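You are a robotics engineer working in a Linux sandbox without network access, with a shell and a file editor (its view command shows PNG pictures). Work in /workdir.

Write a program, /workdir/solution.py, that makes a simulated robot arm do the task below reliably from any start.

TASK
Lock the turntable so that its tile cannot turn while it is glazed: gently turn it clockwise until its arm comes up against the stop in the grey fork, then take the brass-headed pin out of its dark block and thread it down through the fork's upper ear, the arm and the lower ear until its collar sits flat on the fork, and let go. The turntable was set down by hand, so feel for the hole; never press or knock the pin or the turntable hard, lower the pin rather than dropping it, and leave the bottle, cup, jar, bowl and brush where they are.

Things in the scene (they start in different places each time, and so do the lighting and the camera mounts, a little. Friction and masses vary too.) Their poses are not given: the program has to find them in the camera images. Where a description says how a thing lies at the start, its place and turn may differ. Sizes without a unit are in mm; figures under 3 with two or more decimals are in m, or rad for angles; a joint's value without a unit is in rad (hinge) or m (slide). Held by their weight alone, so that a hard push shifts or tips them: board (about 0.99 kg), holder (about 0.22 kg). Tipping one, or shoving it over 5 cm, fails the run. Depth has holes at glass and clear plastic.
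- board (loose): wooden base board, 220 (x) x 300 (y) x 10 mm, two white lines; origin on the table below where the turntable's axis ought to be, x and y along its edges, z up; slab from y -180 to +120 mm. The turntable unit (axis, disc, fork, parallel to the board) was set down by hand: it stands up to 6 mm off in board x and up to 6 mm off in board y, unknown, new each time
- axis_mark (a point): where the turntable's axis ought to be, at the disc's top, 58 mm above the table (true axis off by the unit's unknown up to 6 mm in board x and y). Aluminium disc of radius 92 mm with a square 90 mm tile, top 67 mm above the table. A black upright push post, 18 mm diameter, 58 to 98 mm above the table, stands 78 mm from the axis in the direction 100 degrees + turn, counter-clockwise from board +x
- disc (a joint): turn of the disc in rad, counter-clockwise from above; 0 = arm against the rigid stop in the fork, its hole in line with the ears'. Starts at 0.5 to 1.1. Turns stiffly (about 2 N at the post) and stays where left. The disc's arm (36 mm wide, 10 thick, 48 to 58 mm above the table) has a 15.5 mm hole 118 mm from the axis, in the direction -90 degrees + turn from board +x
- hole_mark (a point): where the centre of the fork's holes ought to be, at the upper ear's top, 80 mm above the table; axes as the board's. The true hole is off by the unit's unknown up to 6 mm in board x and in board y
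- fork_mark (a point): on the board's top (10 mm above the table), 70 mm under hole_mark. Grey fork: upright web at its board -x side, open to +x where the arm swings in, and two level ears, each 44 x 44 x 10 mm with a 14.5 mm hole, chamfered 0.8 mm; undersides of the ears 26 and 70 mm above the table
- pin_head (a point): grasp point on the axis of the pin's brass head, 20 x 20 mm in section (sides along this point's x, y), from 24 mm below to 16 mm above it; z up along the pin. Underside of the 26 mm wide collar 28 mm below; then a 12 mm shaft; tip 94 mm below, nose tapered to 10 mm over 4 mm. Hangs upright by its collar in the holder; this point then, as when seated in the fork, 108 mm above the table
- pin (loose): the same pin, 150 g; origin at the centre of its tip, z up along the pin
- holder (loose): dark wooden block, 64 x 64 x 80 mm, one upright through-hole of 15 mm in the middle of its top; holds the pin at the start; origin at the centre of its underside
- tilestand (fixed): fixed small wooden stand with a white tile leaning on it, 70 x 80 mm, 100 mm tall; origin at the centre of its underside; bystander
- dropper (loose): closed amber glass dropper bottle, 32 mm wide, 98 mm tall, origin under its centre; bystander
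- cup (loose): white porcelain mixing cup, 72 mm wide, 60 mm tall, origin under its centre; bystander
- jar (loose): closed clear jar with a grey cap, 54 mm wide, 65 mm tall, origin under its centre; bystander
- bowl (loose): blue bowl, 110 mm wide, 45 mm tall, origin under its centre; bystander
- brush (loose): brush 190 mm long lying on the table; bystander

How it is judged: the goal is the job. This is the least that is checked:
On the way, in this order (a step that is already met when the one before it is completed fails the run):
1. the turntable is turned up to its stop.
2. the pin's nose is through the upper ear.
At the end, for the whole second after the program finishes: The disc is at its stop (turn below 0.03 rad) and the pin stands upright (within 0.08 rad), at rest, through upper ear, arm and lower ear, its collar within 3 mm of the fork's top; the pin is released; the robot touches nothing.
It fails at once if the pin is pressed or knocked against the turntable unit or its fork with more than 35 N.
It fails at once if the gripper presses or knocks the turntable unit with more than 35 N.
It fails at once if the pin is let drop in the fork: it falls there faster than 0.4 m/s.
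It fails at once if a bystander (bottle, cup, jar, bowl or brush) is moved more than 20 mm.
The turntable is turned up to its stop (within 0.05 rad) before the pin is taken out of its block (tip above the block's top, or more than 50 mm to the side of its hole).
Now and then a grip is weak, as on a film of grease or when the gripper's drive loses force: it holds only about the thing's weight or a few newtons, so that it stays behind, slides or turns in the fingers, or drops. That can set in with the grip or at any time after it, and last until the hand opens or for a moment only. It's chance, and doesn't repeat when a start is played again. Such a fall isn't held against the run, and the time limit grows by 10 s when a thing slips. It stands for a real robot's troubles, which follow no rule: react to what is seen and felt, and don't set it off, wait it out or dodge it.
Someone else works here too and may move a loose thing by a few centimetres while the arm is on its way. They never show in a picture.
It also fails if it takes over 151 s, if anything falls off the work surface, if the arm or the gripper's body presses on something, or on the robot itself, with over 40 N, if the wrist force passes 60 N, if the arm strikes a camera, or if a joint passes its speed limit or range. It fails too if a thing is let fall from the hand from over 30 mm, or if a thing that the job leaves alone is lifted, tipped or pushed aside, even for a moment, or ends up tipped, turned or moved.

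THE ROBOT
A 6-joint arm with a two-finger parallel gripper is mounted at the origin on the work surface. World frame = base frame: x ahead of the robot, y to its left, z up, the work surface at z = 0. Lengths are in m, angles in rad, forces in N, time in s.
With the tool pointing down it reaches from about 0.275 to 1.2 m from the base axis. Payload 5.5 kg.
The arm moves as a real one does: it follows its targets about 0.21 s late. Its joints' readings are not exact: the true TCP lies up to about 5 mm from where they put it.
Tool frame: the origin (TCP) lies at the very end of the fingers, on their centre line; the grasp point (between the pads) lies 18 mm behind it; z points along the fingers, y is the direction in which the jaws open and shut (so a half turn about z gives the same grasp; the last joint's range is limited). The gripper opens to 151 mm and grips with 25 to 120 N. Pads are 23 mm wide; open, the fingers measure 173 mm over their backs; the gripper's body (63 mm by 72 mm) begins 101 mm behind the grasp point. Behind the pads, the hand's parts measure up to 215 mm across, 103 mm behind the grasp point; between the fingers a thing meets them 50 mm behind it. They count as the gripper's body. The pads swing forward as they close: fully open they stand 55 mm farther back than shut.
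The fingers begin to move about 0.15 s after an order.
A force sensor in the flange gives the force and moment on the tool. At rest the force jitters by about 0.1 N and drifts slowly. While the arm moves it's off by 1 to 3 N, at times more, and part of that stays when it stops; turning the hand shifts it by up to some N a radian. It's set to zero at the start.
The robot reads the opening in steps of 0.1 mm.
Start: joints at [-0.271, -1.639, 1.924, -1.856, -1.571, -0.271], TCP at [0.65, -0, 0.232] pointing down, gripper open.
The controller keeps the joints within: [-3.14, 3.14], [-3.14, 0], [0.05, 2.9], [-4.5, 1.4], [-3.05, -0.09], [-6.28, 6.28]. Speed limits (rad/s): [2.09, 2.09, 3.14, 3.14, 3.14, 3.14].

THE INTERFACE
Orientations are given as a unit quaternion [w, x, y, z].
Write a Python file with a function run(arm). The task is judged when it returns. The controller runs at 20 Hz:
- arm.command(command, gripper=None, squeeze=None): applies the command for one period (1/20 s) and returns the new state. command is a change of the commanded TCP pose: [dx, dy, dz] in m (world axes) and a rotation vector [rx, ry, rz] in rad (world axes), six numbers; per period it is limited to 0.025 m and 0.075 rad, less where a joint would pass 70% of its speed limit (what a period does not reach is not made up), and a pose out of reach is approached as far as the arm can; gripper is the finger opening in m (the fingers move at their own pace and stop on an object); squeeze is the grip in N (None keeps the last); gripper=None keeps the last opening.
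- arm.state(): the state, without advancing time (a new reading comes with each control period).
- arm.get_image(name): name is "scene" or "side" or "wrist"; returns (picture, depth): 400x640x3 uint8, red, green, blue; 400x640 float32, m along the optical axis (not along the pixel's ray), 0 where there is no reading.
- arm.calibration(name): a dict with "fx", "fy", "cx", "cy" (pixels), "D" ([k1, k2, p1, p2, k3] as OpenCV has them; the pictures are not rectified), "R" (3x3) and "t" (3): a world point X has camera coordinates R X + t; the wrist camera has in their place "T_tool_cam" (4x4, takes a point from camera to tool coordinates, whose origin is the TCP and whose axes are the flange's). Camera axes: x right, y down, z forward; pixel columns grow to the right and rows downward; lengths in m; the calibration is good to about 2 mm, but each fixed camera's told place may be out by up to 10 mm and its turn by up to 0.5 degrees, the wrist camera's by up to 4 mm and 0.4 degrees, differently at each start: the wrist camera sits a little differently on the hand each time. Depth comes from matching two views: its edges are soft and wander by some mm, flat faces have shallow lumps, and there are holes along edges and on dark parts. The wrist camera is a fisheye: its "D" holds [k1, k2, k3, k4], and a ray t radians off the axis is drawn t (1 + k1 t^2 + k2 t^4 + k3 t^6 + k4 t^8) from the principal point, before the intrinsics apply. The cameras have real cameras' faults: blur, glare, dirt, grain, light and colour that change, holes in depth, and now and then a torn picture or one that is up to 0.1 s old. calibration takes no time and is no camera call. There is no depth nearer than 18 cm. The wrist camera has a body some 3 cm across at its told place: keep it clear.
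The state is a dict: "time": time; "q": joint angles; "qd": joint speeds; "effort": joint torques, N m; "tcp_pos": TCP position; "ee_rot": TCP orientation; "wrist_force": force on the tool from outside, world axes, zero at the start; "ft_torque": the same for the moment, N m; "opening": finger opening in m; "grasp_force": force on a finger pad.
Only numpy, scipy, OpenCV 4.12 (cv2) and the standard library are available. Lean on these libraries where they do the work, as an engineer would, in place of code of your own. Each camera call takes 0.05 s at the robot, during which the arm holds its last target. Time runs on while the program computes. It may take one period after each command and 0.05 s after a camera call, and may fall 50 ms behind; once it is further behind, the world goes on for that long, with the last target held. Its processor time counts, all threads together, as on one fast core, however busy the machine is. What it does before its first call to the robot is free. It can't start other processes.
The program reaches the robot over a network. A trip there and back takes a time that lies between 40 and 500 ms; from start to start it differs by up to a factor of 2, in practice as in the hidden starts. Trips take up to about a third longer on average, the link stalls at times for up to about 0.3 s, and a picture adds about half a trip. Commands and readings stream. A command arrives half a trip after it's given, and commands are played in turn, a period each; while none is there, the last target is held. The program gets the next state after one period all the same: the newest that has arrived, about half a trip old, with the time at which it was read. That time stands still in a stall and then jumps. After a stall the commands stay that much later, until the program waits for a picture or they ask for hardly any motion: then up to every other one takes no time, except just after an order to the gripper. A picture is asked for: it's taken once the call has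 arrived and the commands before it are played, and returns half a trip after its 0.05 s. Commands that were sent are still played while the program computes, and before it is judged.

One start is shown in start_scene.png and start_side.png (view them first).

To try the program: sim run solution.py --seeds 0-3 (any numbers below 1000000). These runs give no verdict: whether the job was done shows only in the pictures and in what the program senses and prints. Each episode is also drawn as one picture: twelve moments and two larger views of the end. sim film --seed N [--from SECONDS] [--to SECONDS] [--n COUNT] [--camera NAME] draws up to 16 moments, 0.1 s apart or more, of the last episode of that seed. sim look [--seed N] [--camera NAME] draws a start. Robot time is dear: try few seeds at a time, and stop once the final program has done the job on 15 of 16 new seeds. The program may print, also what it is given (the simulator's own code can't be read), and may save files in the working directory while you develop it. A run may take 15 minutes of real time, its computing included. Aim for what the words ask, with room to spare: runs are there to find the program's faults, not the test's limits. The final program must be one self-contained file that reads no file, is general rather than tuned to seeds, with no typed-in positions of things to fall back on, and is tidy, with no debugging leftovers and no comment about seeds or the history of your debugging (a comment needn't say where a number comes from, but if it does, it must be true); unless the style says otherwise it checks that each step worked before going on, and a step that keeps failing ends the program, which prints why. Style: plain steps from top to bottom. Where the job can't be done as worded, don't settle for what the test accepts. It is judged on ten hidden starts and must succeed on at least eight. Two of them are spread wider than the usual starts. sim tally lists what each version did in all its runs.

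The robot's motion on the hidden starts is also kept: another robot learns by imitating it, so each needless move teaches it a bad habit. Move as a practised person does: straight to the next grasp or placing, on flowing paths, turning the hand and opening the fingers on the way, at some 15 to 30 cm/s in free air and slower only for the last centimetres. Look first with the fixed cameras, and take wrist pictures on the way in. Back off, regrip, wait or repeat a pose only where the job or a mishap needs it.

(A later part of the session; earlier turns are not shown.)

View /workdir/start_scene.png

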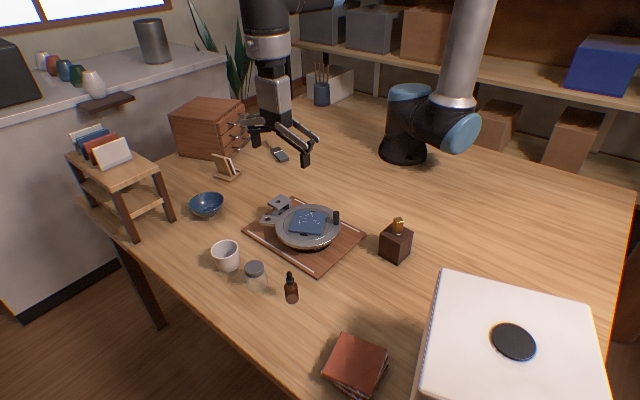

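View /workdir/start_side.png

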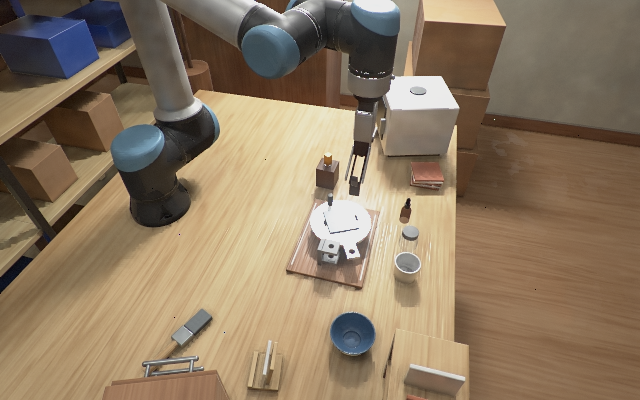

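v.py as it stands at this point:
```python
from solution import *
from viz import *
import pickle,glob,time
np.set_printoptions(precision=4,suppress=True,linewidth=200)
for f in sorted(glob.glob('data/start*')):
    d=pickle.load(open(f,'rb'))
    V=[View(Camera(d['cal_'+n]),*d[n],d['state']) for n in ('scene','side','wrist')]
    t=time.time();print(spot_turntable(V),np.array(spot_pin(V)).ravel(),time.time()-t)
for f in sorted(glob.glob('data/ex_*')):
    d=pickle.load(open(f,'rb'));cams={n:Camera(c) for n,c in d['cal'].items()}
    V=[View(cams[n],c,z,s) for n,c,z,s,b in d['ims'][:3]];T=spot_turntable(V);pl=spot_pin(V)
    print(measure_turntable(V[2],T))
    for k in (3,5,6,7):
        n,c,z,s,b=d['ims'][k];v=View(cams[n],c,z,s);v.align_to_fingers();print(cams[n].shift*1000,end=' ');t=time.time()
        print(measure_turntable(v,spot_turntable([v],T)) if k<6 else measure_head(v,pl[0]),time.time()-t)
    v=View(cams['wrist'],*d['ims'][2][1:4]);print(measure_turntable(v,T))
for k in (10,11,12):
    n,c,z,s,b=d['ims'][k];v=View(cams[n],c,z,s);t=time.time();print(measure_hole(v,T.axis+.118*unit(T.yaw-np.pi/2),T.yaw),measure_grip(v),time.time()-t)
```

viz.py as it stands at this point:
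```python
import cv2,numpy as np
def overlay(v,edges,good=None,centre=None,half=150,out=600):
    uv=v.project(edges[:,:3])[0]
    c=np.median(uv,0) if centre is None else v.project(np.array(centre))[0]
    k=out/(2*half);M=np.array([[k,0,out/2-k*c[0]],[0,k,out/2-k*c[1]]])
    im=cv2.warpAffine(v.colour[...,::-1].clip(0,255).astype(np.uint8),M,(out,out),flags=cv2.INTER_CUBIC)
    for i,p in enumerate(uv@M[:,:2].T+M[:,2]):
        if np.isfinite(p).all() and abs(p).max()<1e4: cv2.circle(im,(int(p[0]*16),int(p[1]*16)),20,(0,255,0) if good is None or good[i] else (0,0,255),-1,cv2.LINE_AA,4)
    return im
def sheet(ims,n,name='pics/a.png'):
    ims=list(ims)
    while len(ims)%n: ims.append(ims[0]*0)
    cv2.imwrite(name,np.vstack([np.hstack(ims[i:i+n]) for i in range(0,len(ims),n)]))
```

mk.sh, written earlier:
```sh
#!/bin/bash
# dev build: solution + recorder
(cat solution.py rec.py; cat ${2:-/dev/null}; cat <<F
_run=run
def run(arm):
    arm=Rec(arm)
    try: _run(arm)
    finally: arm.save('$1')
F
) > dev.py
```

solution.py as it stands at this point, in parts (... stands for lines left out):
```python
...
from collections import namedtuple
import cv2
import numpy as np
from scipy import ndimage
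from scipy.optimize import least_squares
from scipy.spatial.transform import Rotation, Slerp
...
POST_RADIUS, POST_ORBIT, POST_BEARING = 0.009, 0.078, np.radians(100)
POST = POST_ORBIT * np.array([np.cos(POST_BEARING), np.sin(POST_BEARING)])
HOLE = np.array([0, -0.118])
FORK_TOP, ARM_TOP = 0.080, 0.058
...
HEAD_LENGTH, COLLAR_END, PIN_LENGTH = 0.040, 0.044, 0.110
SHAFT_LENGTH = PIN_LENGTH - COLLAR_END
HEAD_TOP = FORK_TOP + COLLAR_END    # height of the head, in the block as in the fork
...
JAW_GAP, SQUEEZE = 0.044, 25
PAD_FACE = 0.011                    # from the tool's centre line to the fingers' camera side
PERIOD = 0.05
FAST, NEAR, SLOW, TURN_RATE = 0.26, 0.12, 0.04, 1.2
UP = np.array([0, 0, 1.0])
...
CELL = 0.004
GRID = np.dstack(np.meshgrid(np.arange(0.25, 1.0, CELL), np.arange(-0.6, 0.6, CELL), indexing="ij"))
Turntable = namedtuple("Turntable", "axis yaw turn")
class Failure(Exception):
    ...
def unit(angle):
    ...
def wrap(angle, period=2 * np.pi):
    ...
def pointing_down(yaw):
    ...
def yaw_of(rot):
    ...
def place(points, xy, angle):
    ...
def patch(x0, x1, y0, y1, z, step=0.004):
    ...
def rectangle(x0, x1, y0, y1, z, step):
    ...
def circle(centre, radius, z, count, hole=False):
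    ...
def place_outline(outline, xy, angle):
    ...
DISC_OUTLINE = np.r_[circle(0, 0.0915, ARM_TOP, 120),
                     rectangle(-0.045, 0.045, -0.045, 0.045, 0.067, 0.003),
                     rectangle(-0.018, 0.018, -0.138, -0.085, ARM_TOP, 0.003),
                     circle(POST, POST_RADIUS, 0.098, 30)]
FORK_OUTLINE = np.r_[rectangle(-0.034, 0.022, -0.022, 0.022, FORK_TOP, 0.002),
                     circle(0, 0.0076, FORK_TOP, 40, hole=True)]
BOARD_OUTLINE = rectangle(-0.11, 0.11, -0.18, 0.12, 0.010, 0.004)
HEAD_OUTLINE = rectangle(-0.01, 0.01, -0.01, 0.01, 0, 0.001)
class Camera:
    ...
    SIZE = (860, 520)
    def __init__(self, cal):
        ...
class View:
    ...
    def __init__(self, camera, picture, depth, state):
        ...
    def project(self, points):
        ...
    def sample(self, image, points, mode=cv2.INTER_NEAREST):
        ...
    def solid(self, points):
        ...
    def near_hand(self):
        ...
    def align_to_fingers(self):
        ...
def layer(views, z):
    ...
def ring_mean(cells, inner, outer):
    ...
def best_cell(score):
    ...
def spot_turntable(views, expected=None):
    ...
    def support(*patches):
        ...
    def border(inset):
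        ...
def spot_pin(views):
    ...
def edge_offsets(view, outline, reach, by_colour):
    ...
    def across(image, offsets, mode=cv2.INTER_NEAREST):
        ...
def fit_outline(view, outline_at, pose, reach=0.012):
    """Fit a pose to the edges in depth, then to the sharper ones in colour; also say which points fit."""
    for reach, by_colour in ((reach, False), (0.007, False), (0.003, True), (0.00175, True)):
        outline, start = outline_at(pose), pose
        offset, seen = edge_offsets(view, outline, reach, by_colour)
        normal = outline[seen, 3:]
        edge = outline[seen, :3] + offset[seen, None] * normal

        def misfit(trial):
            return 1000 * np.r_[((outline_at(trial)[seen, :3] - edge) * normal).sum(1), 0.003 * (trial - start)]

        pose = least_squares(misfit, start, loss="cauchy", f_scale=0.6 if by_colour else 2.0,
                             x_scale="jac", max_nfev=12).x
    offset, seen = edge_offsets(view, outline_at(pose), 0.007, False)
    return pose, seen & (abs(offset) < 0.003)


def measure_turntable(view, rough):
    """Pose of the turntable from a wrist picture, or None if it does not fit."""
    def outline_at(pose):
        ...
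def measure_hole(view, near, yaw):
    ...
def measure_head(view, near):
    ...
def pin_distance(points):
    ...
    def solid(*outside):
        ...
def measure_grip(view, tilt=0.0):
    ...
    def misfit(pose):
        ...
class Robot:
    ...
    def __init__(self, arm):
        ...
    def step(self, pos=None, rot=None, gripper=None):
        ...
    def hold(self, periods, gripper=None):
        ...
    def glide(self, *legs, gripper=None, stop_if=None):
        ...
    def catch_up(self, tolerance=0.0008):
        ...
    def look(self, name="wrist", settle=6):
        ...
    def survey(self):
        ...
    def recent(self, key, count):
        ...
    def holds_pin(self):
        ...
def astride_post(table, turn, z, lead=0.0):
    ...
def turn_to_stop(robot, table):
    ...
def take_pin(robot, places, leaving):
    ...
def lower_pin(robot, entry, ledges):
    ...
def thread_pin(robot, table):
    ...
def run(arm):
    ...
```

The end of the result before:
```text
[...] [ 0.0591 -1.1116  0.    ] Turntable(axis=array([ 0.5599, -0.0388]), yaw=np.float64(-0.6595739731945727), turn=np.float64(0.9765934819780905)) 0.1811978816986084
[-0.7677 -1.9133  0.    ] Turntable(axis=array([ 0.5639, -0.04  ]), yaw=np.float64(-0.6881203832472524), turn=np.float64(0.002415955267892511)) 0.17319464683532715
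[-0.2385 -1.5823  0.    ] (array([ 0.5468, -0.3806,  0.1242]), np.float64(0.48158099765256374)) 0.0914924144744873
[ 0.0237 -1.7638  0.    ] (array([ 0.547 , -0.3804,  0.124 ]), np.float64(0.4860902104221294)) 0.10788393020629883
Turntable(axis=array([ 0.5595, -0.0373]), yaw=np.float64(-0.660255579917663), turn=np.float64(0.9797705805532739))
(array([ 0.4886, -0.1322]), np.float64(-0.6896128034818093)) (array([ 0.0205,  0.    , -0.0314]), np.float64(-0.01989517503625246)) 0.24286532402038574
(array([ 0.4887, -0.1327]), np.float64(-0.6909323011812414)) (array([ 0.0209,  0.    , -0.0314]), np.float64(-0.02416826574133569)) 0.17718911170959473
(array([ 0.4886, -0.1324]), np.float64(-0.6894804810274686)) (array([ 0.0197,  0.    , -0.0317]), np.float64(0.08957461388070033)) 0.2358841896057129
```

```bash
cd /workdir; python3 - <<'E'
s=open('solution.py').read()
s=s.replace('''        def misfit(trial):
            return 1000 * np.r_[((outline_at(trial)[seen, :3] - edge) * normal).sum(1), 0.003 * (trial - start)]

        pose = least_squares(misfit, start, loss="cauchy", f_scale=0.6 if by_colour else 2.0,
                             x_scale="jac", max_nfev=12).x
''','''        def misfit(change):
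            return 1000 * np.r_[((outline_at(start + change)[seen, :3] - edge) * normal).sum(1), 0.003 * change]

        pose = start + least_squares(misfit, 0 * start, loss="cauchy", f_scale=0.6 if by_colour else 2.0,
                                     x_scale=0.01, max_nfev=15).x
''')
open('solution.py','w').write(s)
E
python3 v.py | tail -15; ./mk.sh a; sim run dev.py --seeds 0-2
```

```text
Turntable(axis=array([0.5431, 0.1149]), yaw=np.float64(-0.3856187204867557), turn=np.float64(0.8573900047300964))
[ 2.3798 -3.0445  0.    ] Turntable(axis=array([0.5447, 0.1184]), yaw=np.float64(-0.3869321481821001), turn=np.float64(0.8658967983401373)) 0.22083306312561035
[ 1.9543 -3.7597  0.    ] Turntable(axis=array([0.5464, 0.1184]), yaw=np.float64(-0.3904848026942223), turn=np.float64(0.006227572612352461)) 0.1557447910308838
[ 1.473  -3.5521  0.    ] (array([0.4188, 0.382 , 0.124 ]), np.float64(0.17885565106665635)) 0.10149335861206055
[ 0.8689 -3.1722  0.    ] (array([0.4197, 0.3814, 0.1241]), np.float64(1.7399741341679154)) 0.12114548683166504
Turntable(axis=array([0.544 , 0.1181]), yaw=np.float64(-0.38589692342017834), turn=np.float64(0.8575837416483472))
Turntable(axis=array([ 0.5595, -0.0391]), yaw=np.float64(-0.6603061623713655), turn=np.float64(0.9794466290057899))
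[ 0.0591 -1.1116  0.    ] Turntable(axis=array([ 0.5599, -0.0388]), yaw=np.float64(-0.6595944224989368), turn=np.float64(0.9766317320755551)) 0.17218327522277832
[-0.7677 -1.9133  0.    ] Turntable(axis=array([ 0.5639, -0.04  ]), yaw=np.float64(-0.6881203173503415), turn=np.float64(0.0024159540811066194)) 0.14602446556091309
[-0.2385 -1.5823  0.    ] (array([ 0.5468, -0.3806,  0.1242]), np.float64(0.48160914684044304)) 0.11328315734863281
[ 0.0237 -1.7638  0.    ] (array([ 0.547 , -0.3804,  0.124 ]), np.float64(0.48413401456041605)) 0.10955405235290527
Turntable(axis=array([ 0.5595, -0.0373]), yaw=np.float64(-0.6602101962517195), turn=np.float64(0.9792298072798105))
(array([ 0.4886, -0.1322]), np.float64(-0.6896121071078448)) (array([ 0.0205,  0.    , -0.0314]), np.float64(-0.01989517503625246)) 0.19051504135131836
(array([ 0.4887, -0.1327]), np.float64(-0.6909320352638993)) (array([ 0.0209,  0.    , -0.0314]), np.float64(-0.02416826574133569)) 0.19482636451721191
(array([ 0.4886, -0.1324]), np.float64(-0.6894799167795125)) (array([ 0.0197,  0.    , -0.0317]), np.float64(0.08957461388070033)) 0.19549870491027832
seed 0: ran (31.41 s, 0.72 s of it while the program computed)
  peaks (forces smoothed over 0.04 s; joint_speed as a share of its limit): {'wrist_N': 16.59, 'joint_speed': 0.38}
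  printed:
    Turntable(axis=array([0.542, 0.112]), yaw=np.float64(-0.4014257279586957), turn=np.float64(0.8901179185171081)) [array([0.414, 0.38 ]), array([0.538, 0.112]), array([0.486, 0.008])]
    the stop was not felt where it was expected: looking again
    Turntable(axis=array([0.54584689, 0.11885401]), yaw=np.float64(-0.38445959053590145), turn=0.0) 14.75
    [0.41768379 0.3831743 ] 19.1667
    grip (array([ 0.0010302 ,  0.        , -0.03134435]), np.float64(-0.0053376248013664055)) fork (array([0.5018428 , 0.00771128]), np.float64(-0.38794694441758243)) was [0.50159001 0.00946786] -0.38445959053590145 0.004138275391732282 0.019032 24.791184067726135
    depth 0.06654627738739563 [ 0.          0.         -0.06777825]
    end (array([0.50129494, 0.00754319, 0.12371893]), np.float64(0.17923504495377407))
seed 1: ran (25.27 s, 0.59 s of it while the program computed)
  peaks (forces smoothed over 0.04 s; joint_speed as a share of its limit): {'wrist_N': 13.09, 'joint_speed': 0.36}
  printed:
    Turntable(axis=array([0.638, 0.096]), yaw=np.float64(0.2967059728390362), turn=np.float64(0.9948376736367679)) [array([0.602, 0.36 ]), array([ 0.666, -0.02 ]), array([0.642, 0.092])]
    Turntable(axis=array([0.63662969, 0.09728015]), yaw=np.float64(0.3097193472389372), turn=0.0) 8.2833
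    [0.60452534 0.36871491] 12.7833
    grip (array([ 0.00305265,  0.        , -0.03042096]), np.float64(-0.010430574483855424)) fork (array([ 0.67464233, -0.01634938]), np.float64(0.31777860010189235)) was [ 0.67259507 -0.01510531] 0.3097193472389372 0.004835773975582713 0.019032 24.841044545173645
    depth 0.06739340094273173 [-9.42635363e-05  5.36431378e-04 -6.86359311e-02]
    end (array([ 0.6741829 , -0.01624008,  0.12355432]), np.float64(1.360449161617513))
seed 2: ran (25.44 s, 0.6 s of it while the program computed)
  peaks (forces smoothed over 0.04 s; joint_speed as a share of its limit): {'wrist_N': 17.01, 'joint_speed': 0.36}; upsets: ['board was moved 19 mm at 3.5 s']
  printed:
    Turntable(axis=array([0.578, 0.016]), yaw=np.float64(0.0), turn=np.float64(0.6283185307179586)) [array([ 0.506, -0.38 ]), array([0.582, 0.016]), array([ 0.57 , -0.104])]
    Turntable(axis=array([0.59763251, 0.00816856]), yaw=np.float64(0.0009158233933060031), turn=0.0) 9.6083
    [ 0.51378579 -0.37712071] 15.0
    grip (array([-0.00253828,  0.        , -0.03050961]), np.float64(0.0028344365704256)) fork (array([ 0.60255495, -0.10687466]), np.float64(0.0006984413682503991)) was [ 0.59774058 -0.10983139] 0.0009158233933060031 0.003379595285804171 0.019032 24.848982989788055
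    depth 0.0016406227614764457 [-3.27688575e-05  2.56634216e-06 -1.38739346e-02]
    end (array([ 0.60143461, -0.10949675,  0.12353359]), np.float64(1.3491982947300236))
seed 0 drawn, picture: /workdir/pics/film_15_0.png
seed 1 drawn, picture: /workdir/pics/film_15_1.png
seed 2 drawn, picture: /workdir/pics/film_15_2.png
3 run
```

```bash
cd /workdir; cat > plot.py <<'E'
import sys,pickle,glob,cv2,numpy as np
from scipy.spatial.transform import Rotation as R
def panel(t,ys,name,W=950,H=150,lim=None):
    im=np.full((H,W,3),255,np.uint8);ys=np.array(ys);lo,hi=lim or (ys.min(),ys.max());hi+=1e-6
    X=lambda t_:50+(t_-t[0])/(t[-1]-t[0])*(W-55);Y=lambda y:H-12-(y-lo)/(hi-lo)*(H-24)
    for s in np.arange(np.ceil(t[0]),t[-1]):
        cv2.line(im,(int(X(s)),0),(int(X(s)),H),(225,)*3);cv2.putText(im,'%d'%s,(int(X(s)),H-1),0,.33,(0,0,0))
    for y in np.linspace(lo,hi,5):
        cv2.line(im,(50,int(Y(y))),(W,int(Y(y))),(225,)*3);cv2.putText(im,'%.1f'%y,(0,int(Y(y))+4),0,.38,(0,0,0))
    for y,c in zip(ys,[(0,0,220),(0,150,0),(220,0,0),(0,0,0)]): cv2.polylines(im,[np.c_[X(t),Y(y).clip(-9,H+9)].astype(np.int32)],False,c,1,cv2.LINE_AA)
    cv2.putText(im,name,(60,12),0,.45,(0,0,0));return im
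fs=sorted(glob.glob('data/%s_*'%sys.argv[1]));cols=[]
for a in sys.argv[2:]:
    k,*rg=a.split(':');d=pickle.load(open(fs[int(k)],'rb'));L=d['log']
    if rg: L=[l for l in L if float(rg[0])<l[1]['time']<float(rg[1])]
    g=lambda k:np.array([s[k] for c,s in L]);t=g('time');P=g('tcp_pos')*1000;r=R.from_quat(g('ee_rot'),scalar_first=True)
    sp=np.r_[0,np.linalg.norm(np.diff(P,axis=0),axis=1)/np.maximum(np.diff(t),.02)]
    cols.append(np.vstack([panel(t,[P[:,2],sp],'z, speed  '+a,W=630),panel(t,g('wrist_force').T,'F',W=630),panel(t,(r.inv().apply(g('ft_torque'))[:,:2]/.4).T,'tool torque/.4',W=630),panel(t,[g('grasp_force'),g('opening').clip(0,.05)*1000],'grasp, opening',W=630)]))
from viz import sheet
sheet(cols,min(3,len(cols)))
E
python3 plot.py a 0 1 2 0:4:12 1:3:9 2:14:26;python3 -c "
import glob,pickle
for f in sorted(glob.glob('data/a_*')): print(pickle.load(open(f,'rb'))['log'][-1][1]['time'])"
```

View /workdir/pics/a.png

```text
22.95
23.0583
29.175
```

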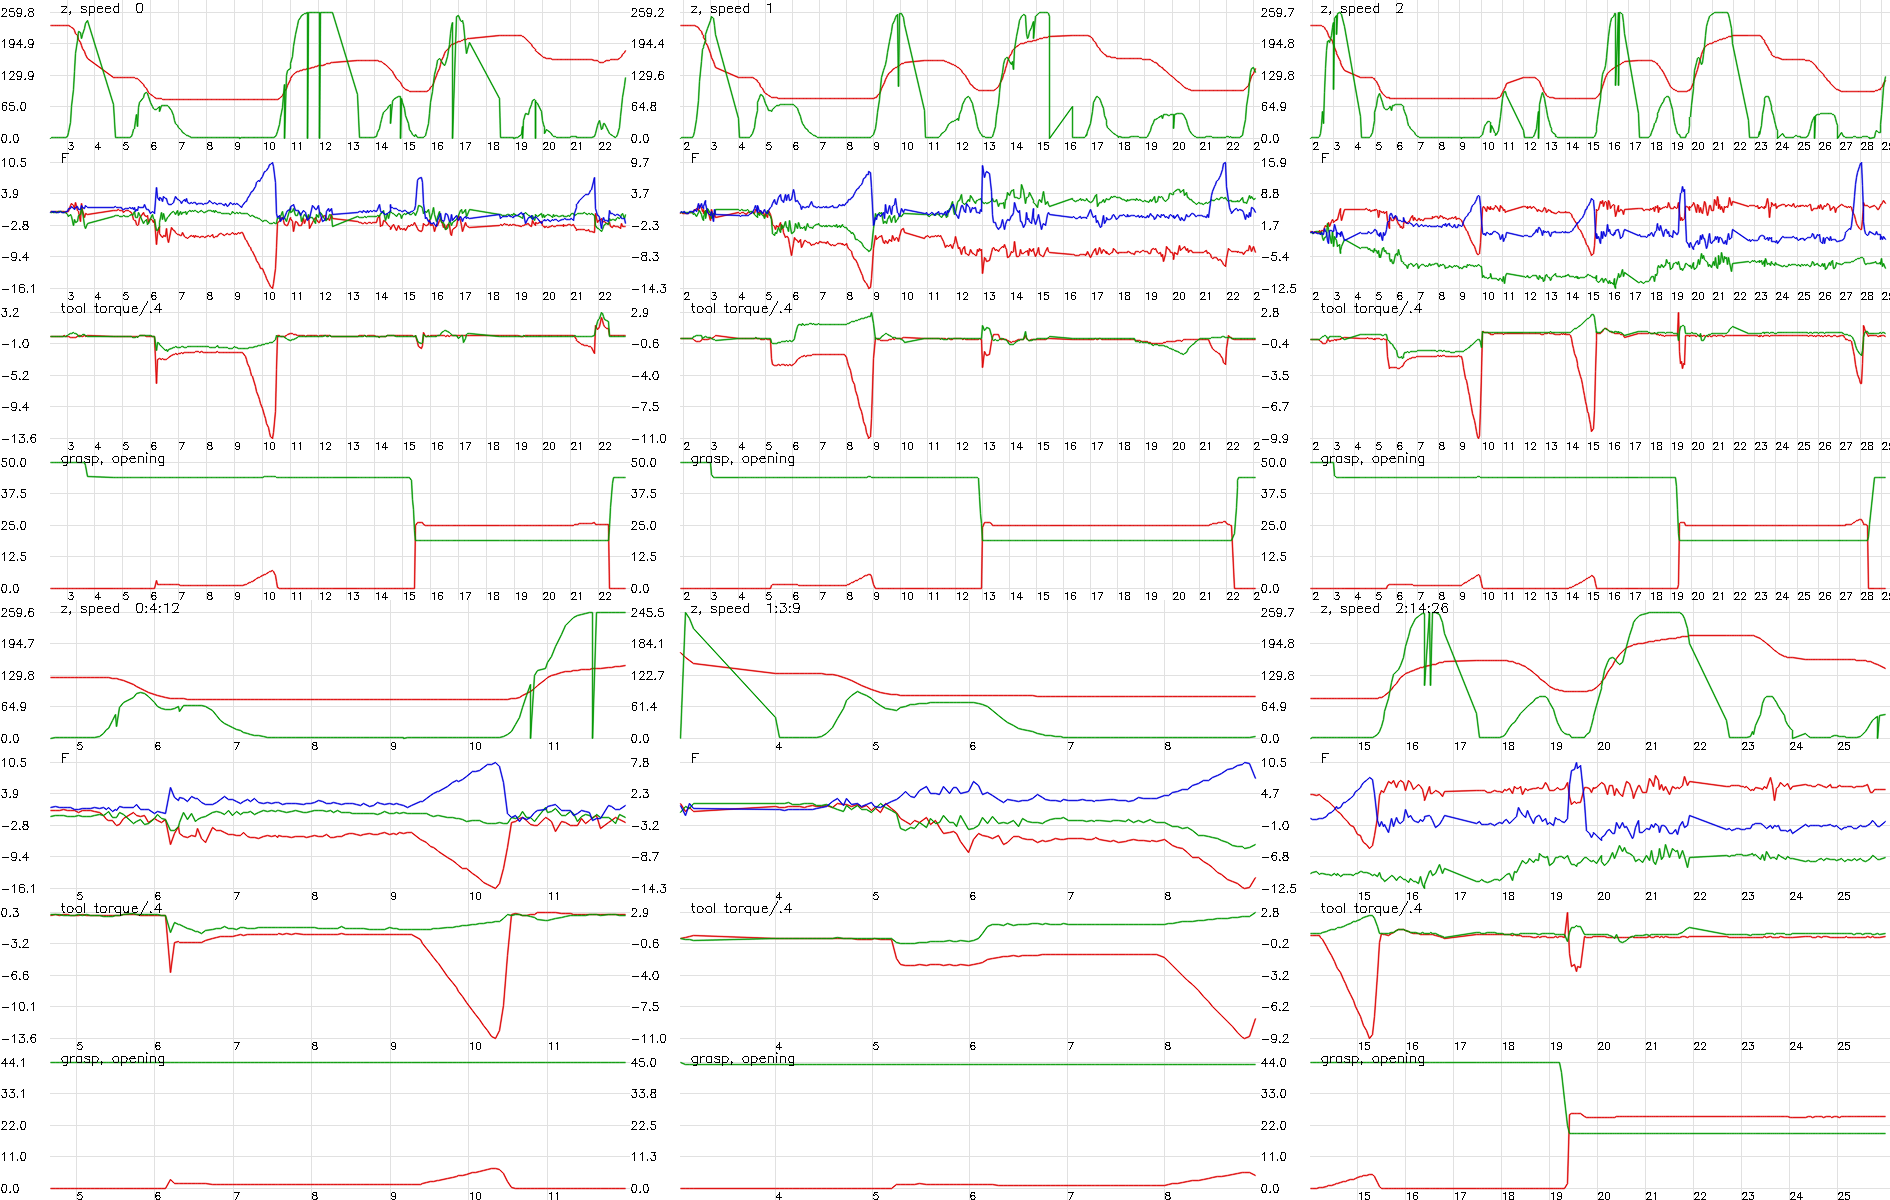

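```bash
cd /workdir; cat > v.py <<'E'
from solution import *
from viz import *
import pickle,glob,time,sys
np.set_printoptions(precision=4,suppress=True,linewidth=200)
ims=[]
for f in sorted(glob.glob('data/a_*')):
    d=pickle.load(open(f,'rb'));cams={n:Camera(c) for n,c in d['cal'].items()}
    mk=lambda k:View(cams[d['ims'][k][0]],*d['ims'][k][1:4])
    V=[mk(k) for k in range(3)];T=spot_turntable(V);pl=spot_pin(V)
    v=mk(3);v.align_to_fingers();print('shift',v.camera.shift*1000);T=measure_turntable(v,spot_turntable([v],T));print(T)
    L=[s for c,s in d['log']];g=np.array([s['grasp_force'] for s in L]);i=np.argmax((g>4)&(np.array([s['time'] for s in L])>7));i0=i
    while g[i0]>1.6:i0-=1
    p,r=astride_post(T,0,0,.013);print('onset',r.inv().apply(L[i0]['tcp_pos']-p)*1000,r.inv().apply(L[i]['tcp_pos']-p)*1000,g[i0],g[i])
    v=mk(-3);v.align_to_fingers();print('shift',v.camera.shift*1000);h=measure_head(v,pl[0])
    ims.append(overlay(v,place_outline(HEAD_OUTLINE+[0,0,h[0][2],0,0,0],h[0],h[1]),half=50,out=480))
    v=mk(-2);hole=T.axis+.118*unit(T.yaw-np.pi/2);xy,yaw=measure_hole(v,hole,T.yaw)
    ims.append(overlay(v,place_outline(FORK_OUTLINE,xy,yaw),half=60,out=480))
    head,t=measure_grip(v);E=np.r_[HEAD_OUTLINE[:,:3],circle(0,.006,.106,30)[:,:3],circle(0,.013,.04,30)[:,:3]]
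    ims.append(overlay(v,v.hand.apply(Rotation.from_euler('y',t).apply(E)+head)+v.tcp,half=60,out=480))
    v=mk(-1);xy2,yaw=measure_hole(v,hole,T.yaw);print(xy,xy2,measure_head(v,xy2),v.hand.inv().apply(np.r_[xy2-xy,0])*1000)
    ims.append(overlay(v,place_outline(FORK_OUTLINE,xy2,yaw),half=60,out=480))
sheet(ims,4)
E
python3 v.py
```

View /workdir/pics/a.png

```text
shift [ 3.6308 -0.9633  0.    ]
Turntable(axis=array([0.5976, 0.0082]), yaw=np.float64(0.0009158233933060031), turn=np.float64(0.6148524421023145))
onset [  0.2635  -2.1573 -79.8397] [  0.4053  -2.4643 -79.7399] 1.5730449557304382 4.018757343292236
shift [ 3.4769 -1.1096  0.    ]
[ 0.6026 -0.1069] [ 0.6018 -0.1091] (array([ 0.6014, -0.1095,  0.1235]), np.float64(1.3491982947300236)) [2.3546 0.0513 0.    ]
shift [1.6917 2.0915 0.    ]
Turntable(axis=array([0.6366, 0.0973]), yaw=np.float64(0.3097193472389372), turn=np.float64(0.999294031714393))
onset [  0.3825  -0.9999 -81.775 ] [  0.5698  -1.3634 -81.671 ] 1.4934227988123894 4.196202903985977
shift [1.4205 0.8631 0.    ]
[ 0.6746 -0.0163] [ 0.6742 -0.0149] (array([ 0.6742, -0.0162,  0.1236]), np.float64(1.360449161617513)) [-1.2747  0.7983 -0.    ]
shift [ 2.6224 -3.2485  0.    ]
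Turntable(axis=array([0.5438, 0.119 ]), yaw=np.float64(-0.38936205725874856), turn=np.float64(0.8625632101112747))
onset [  0.261   -2.3501 -81.2603] [  0.4371  -2.7421 -81.11  ] 1.3584567233920097 4.326385259628296
shift [ 1.4888 -3.5185  0.    ]
[0.5018 0.0077] [0.5018 0.0086] (array([0.5013, 0.0075, 0.1237]), np.float64(0.17923313392802545)) [-0.8399 -0.1331 -0.    ]
```

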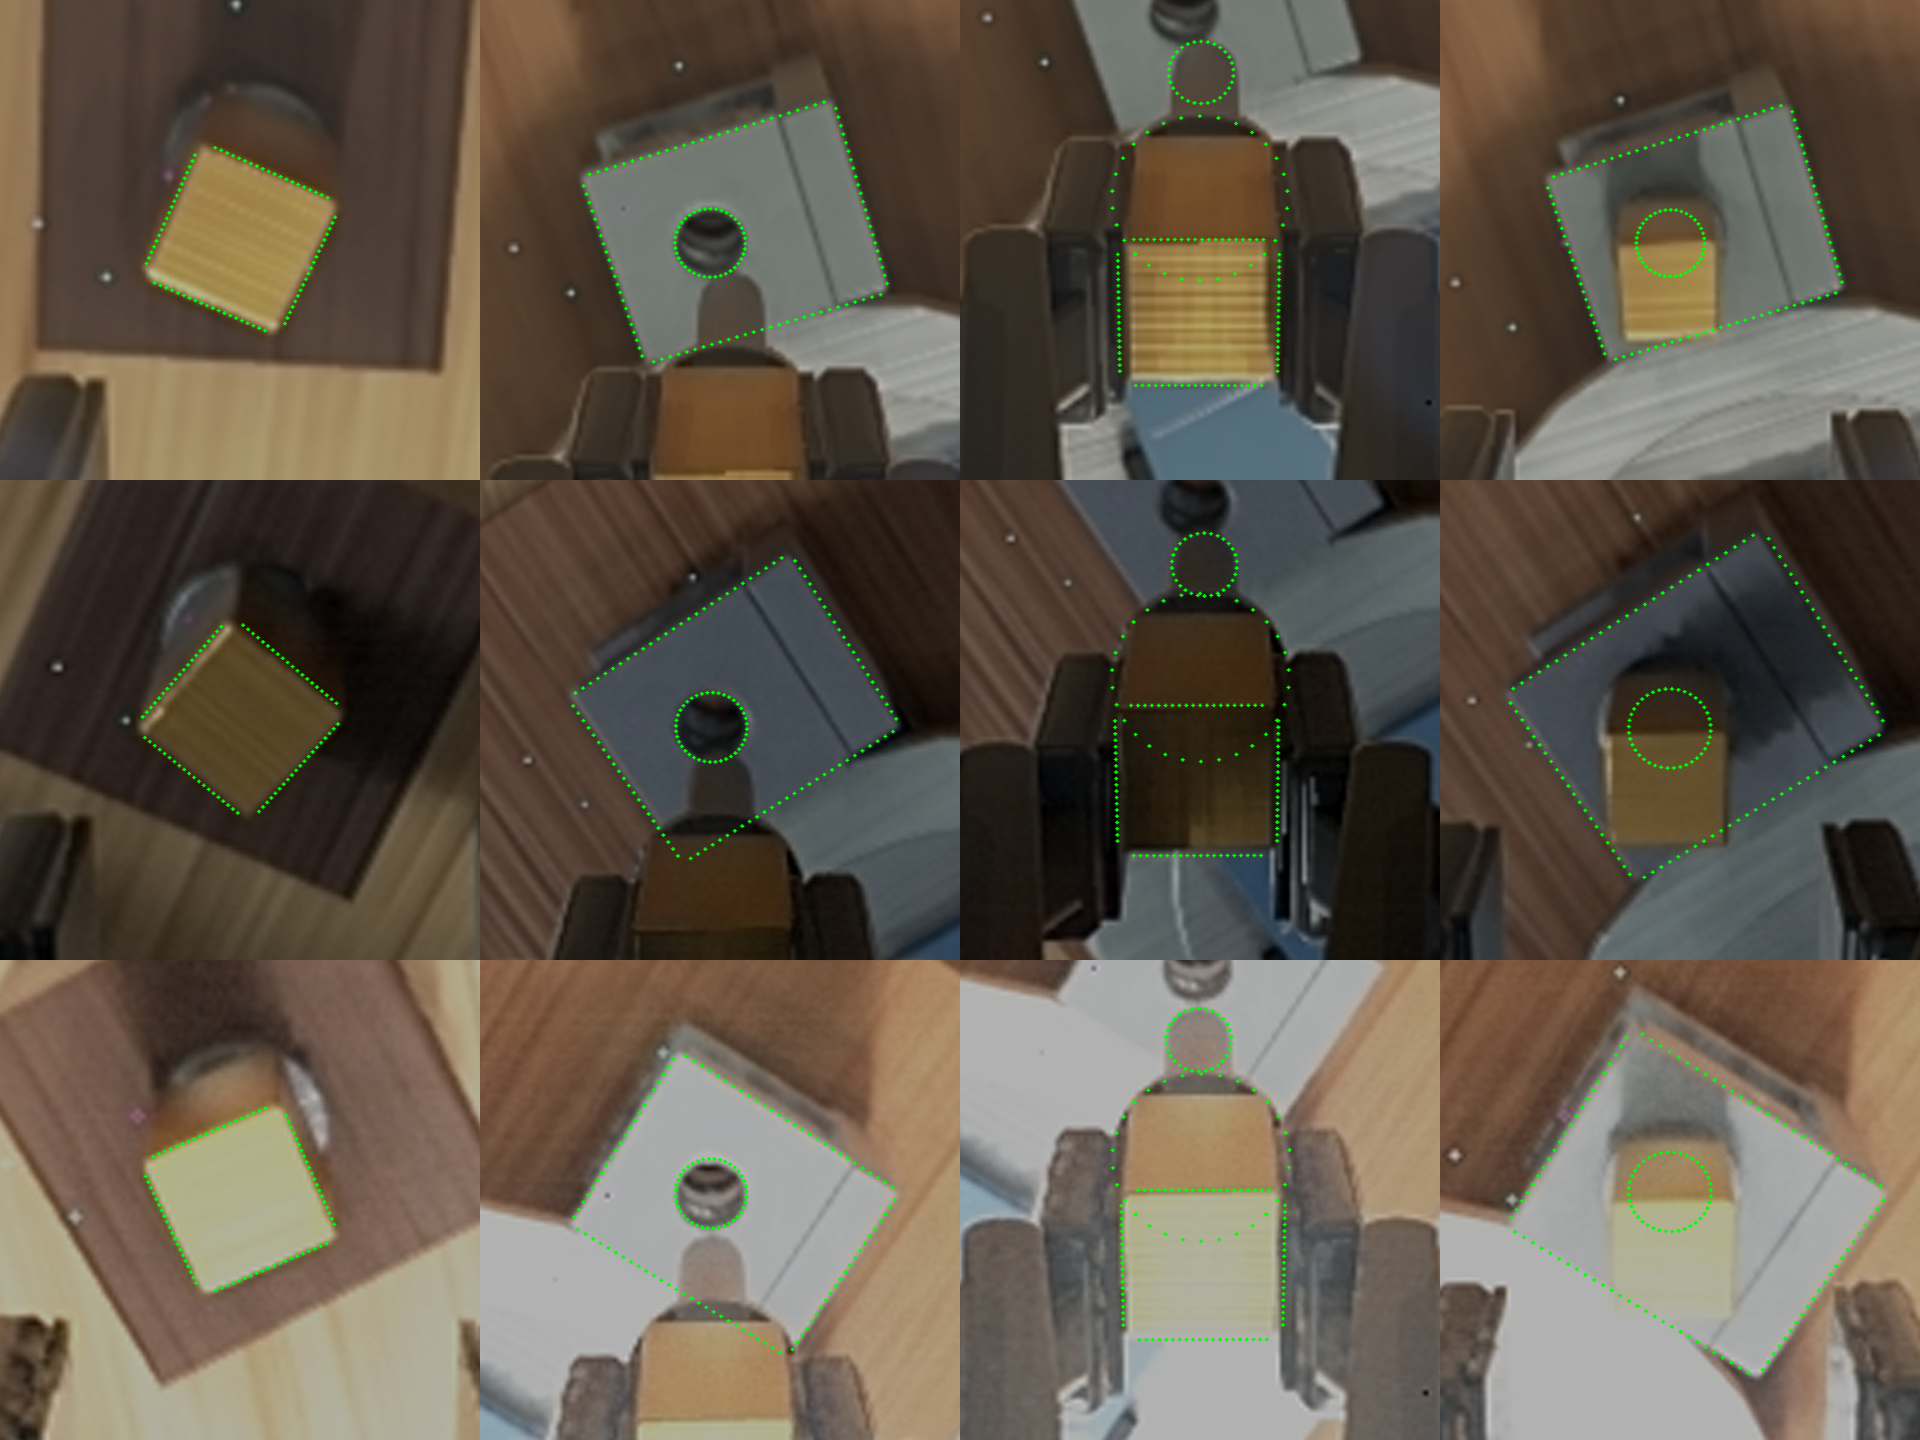

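```bash
cd /workdir; cat > v3.py <<'E'
import pickle,glob,numpy as np
from scipy.optimize import least_squares
from scipy import signal
np.set_printoptions(precision=3,suppress=True,linewidth=200)
for f in sorted(glob.glob('data/a_*')):
    d=pickle.load(open(f,'rb'));L=d['log']
    C=np.array([c for c,s in L]);t=np.array([s['time'] for c,s in L]);P=np.array([s['tcp_pos'] for c,s in L])
    print([ (round(b['time'],2),round(s['time'],2)) for n,c,z,s,b in d['ims']])
    # the move after the fork picture / head picture : starts from rest
    for n,c,z,s,b in d['ims'][-3:-1]:
        i=np.argmax(t>=s['time']-1e-6);n=34;c=C[i-1:i+n,2]-C[i-1,2];p=P[i:i+n,2]-P[i,2];tt=t[i:i+n]-t[i]
        T=np.arange(0,2.5,.002);u=np.interp(T,np.arange(n+1)*.05,c)
        def sim(q): return np.interp(tt-q[0],T,signal.lsim(([1],[q[1]*q[2],q[1]+q[2],1]),u,T)[1])
        r=least_squares(lambda q:(sim(q)-p)*1000,[.3,.1,.03],bounds=([0,.001,.001],[1,1,1]));print(r.x,r.fun.std())
E
python3 v3.py
```

```text
[(0.0, 0.59), (0.59, 1.39), (1.39, 2.15), (3.72, 4.53), (12.49, 13.2), (17.38, 18.35), (22.95, 23.81)]
[0.503 0.097 0.097] 0.12375604688620837
[0.566 0.122 0.122] 0.5508528616051664
[(0.0, 0.47), (0.47, 1.01), (1.01, 1.69), (3.17, 3.78), (10.13, 10.72), (15.48, 16.14), (23.06, 23.69)]
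[0.417 0.139 0.037] 0.11166820023572226
[0.375 0.11  0.062] 0.052089403907553504
[(0.0, 0.47), (0.47, 1.12), (1.12, 1.7), (3.5, 4.11), (11.23, 11.84), (16.82, 17.4), (21.93, 22.53), (29.18, 29.79)]
[0.395 0.096 0.096] 0.24078635835865891
[0.348 0.114 0.052] 0.013070580071452058
```

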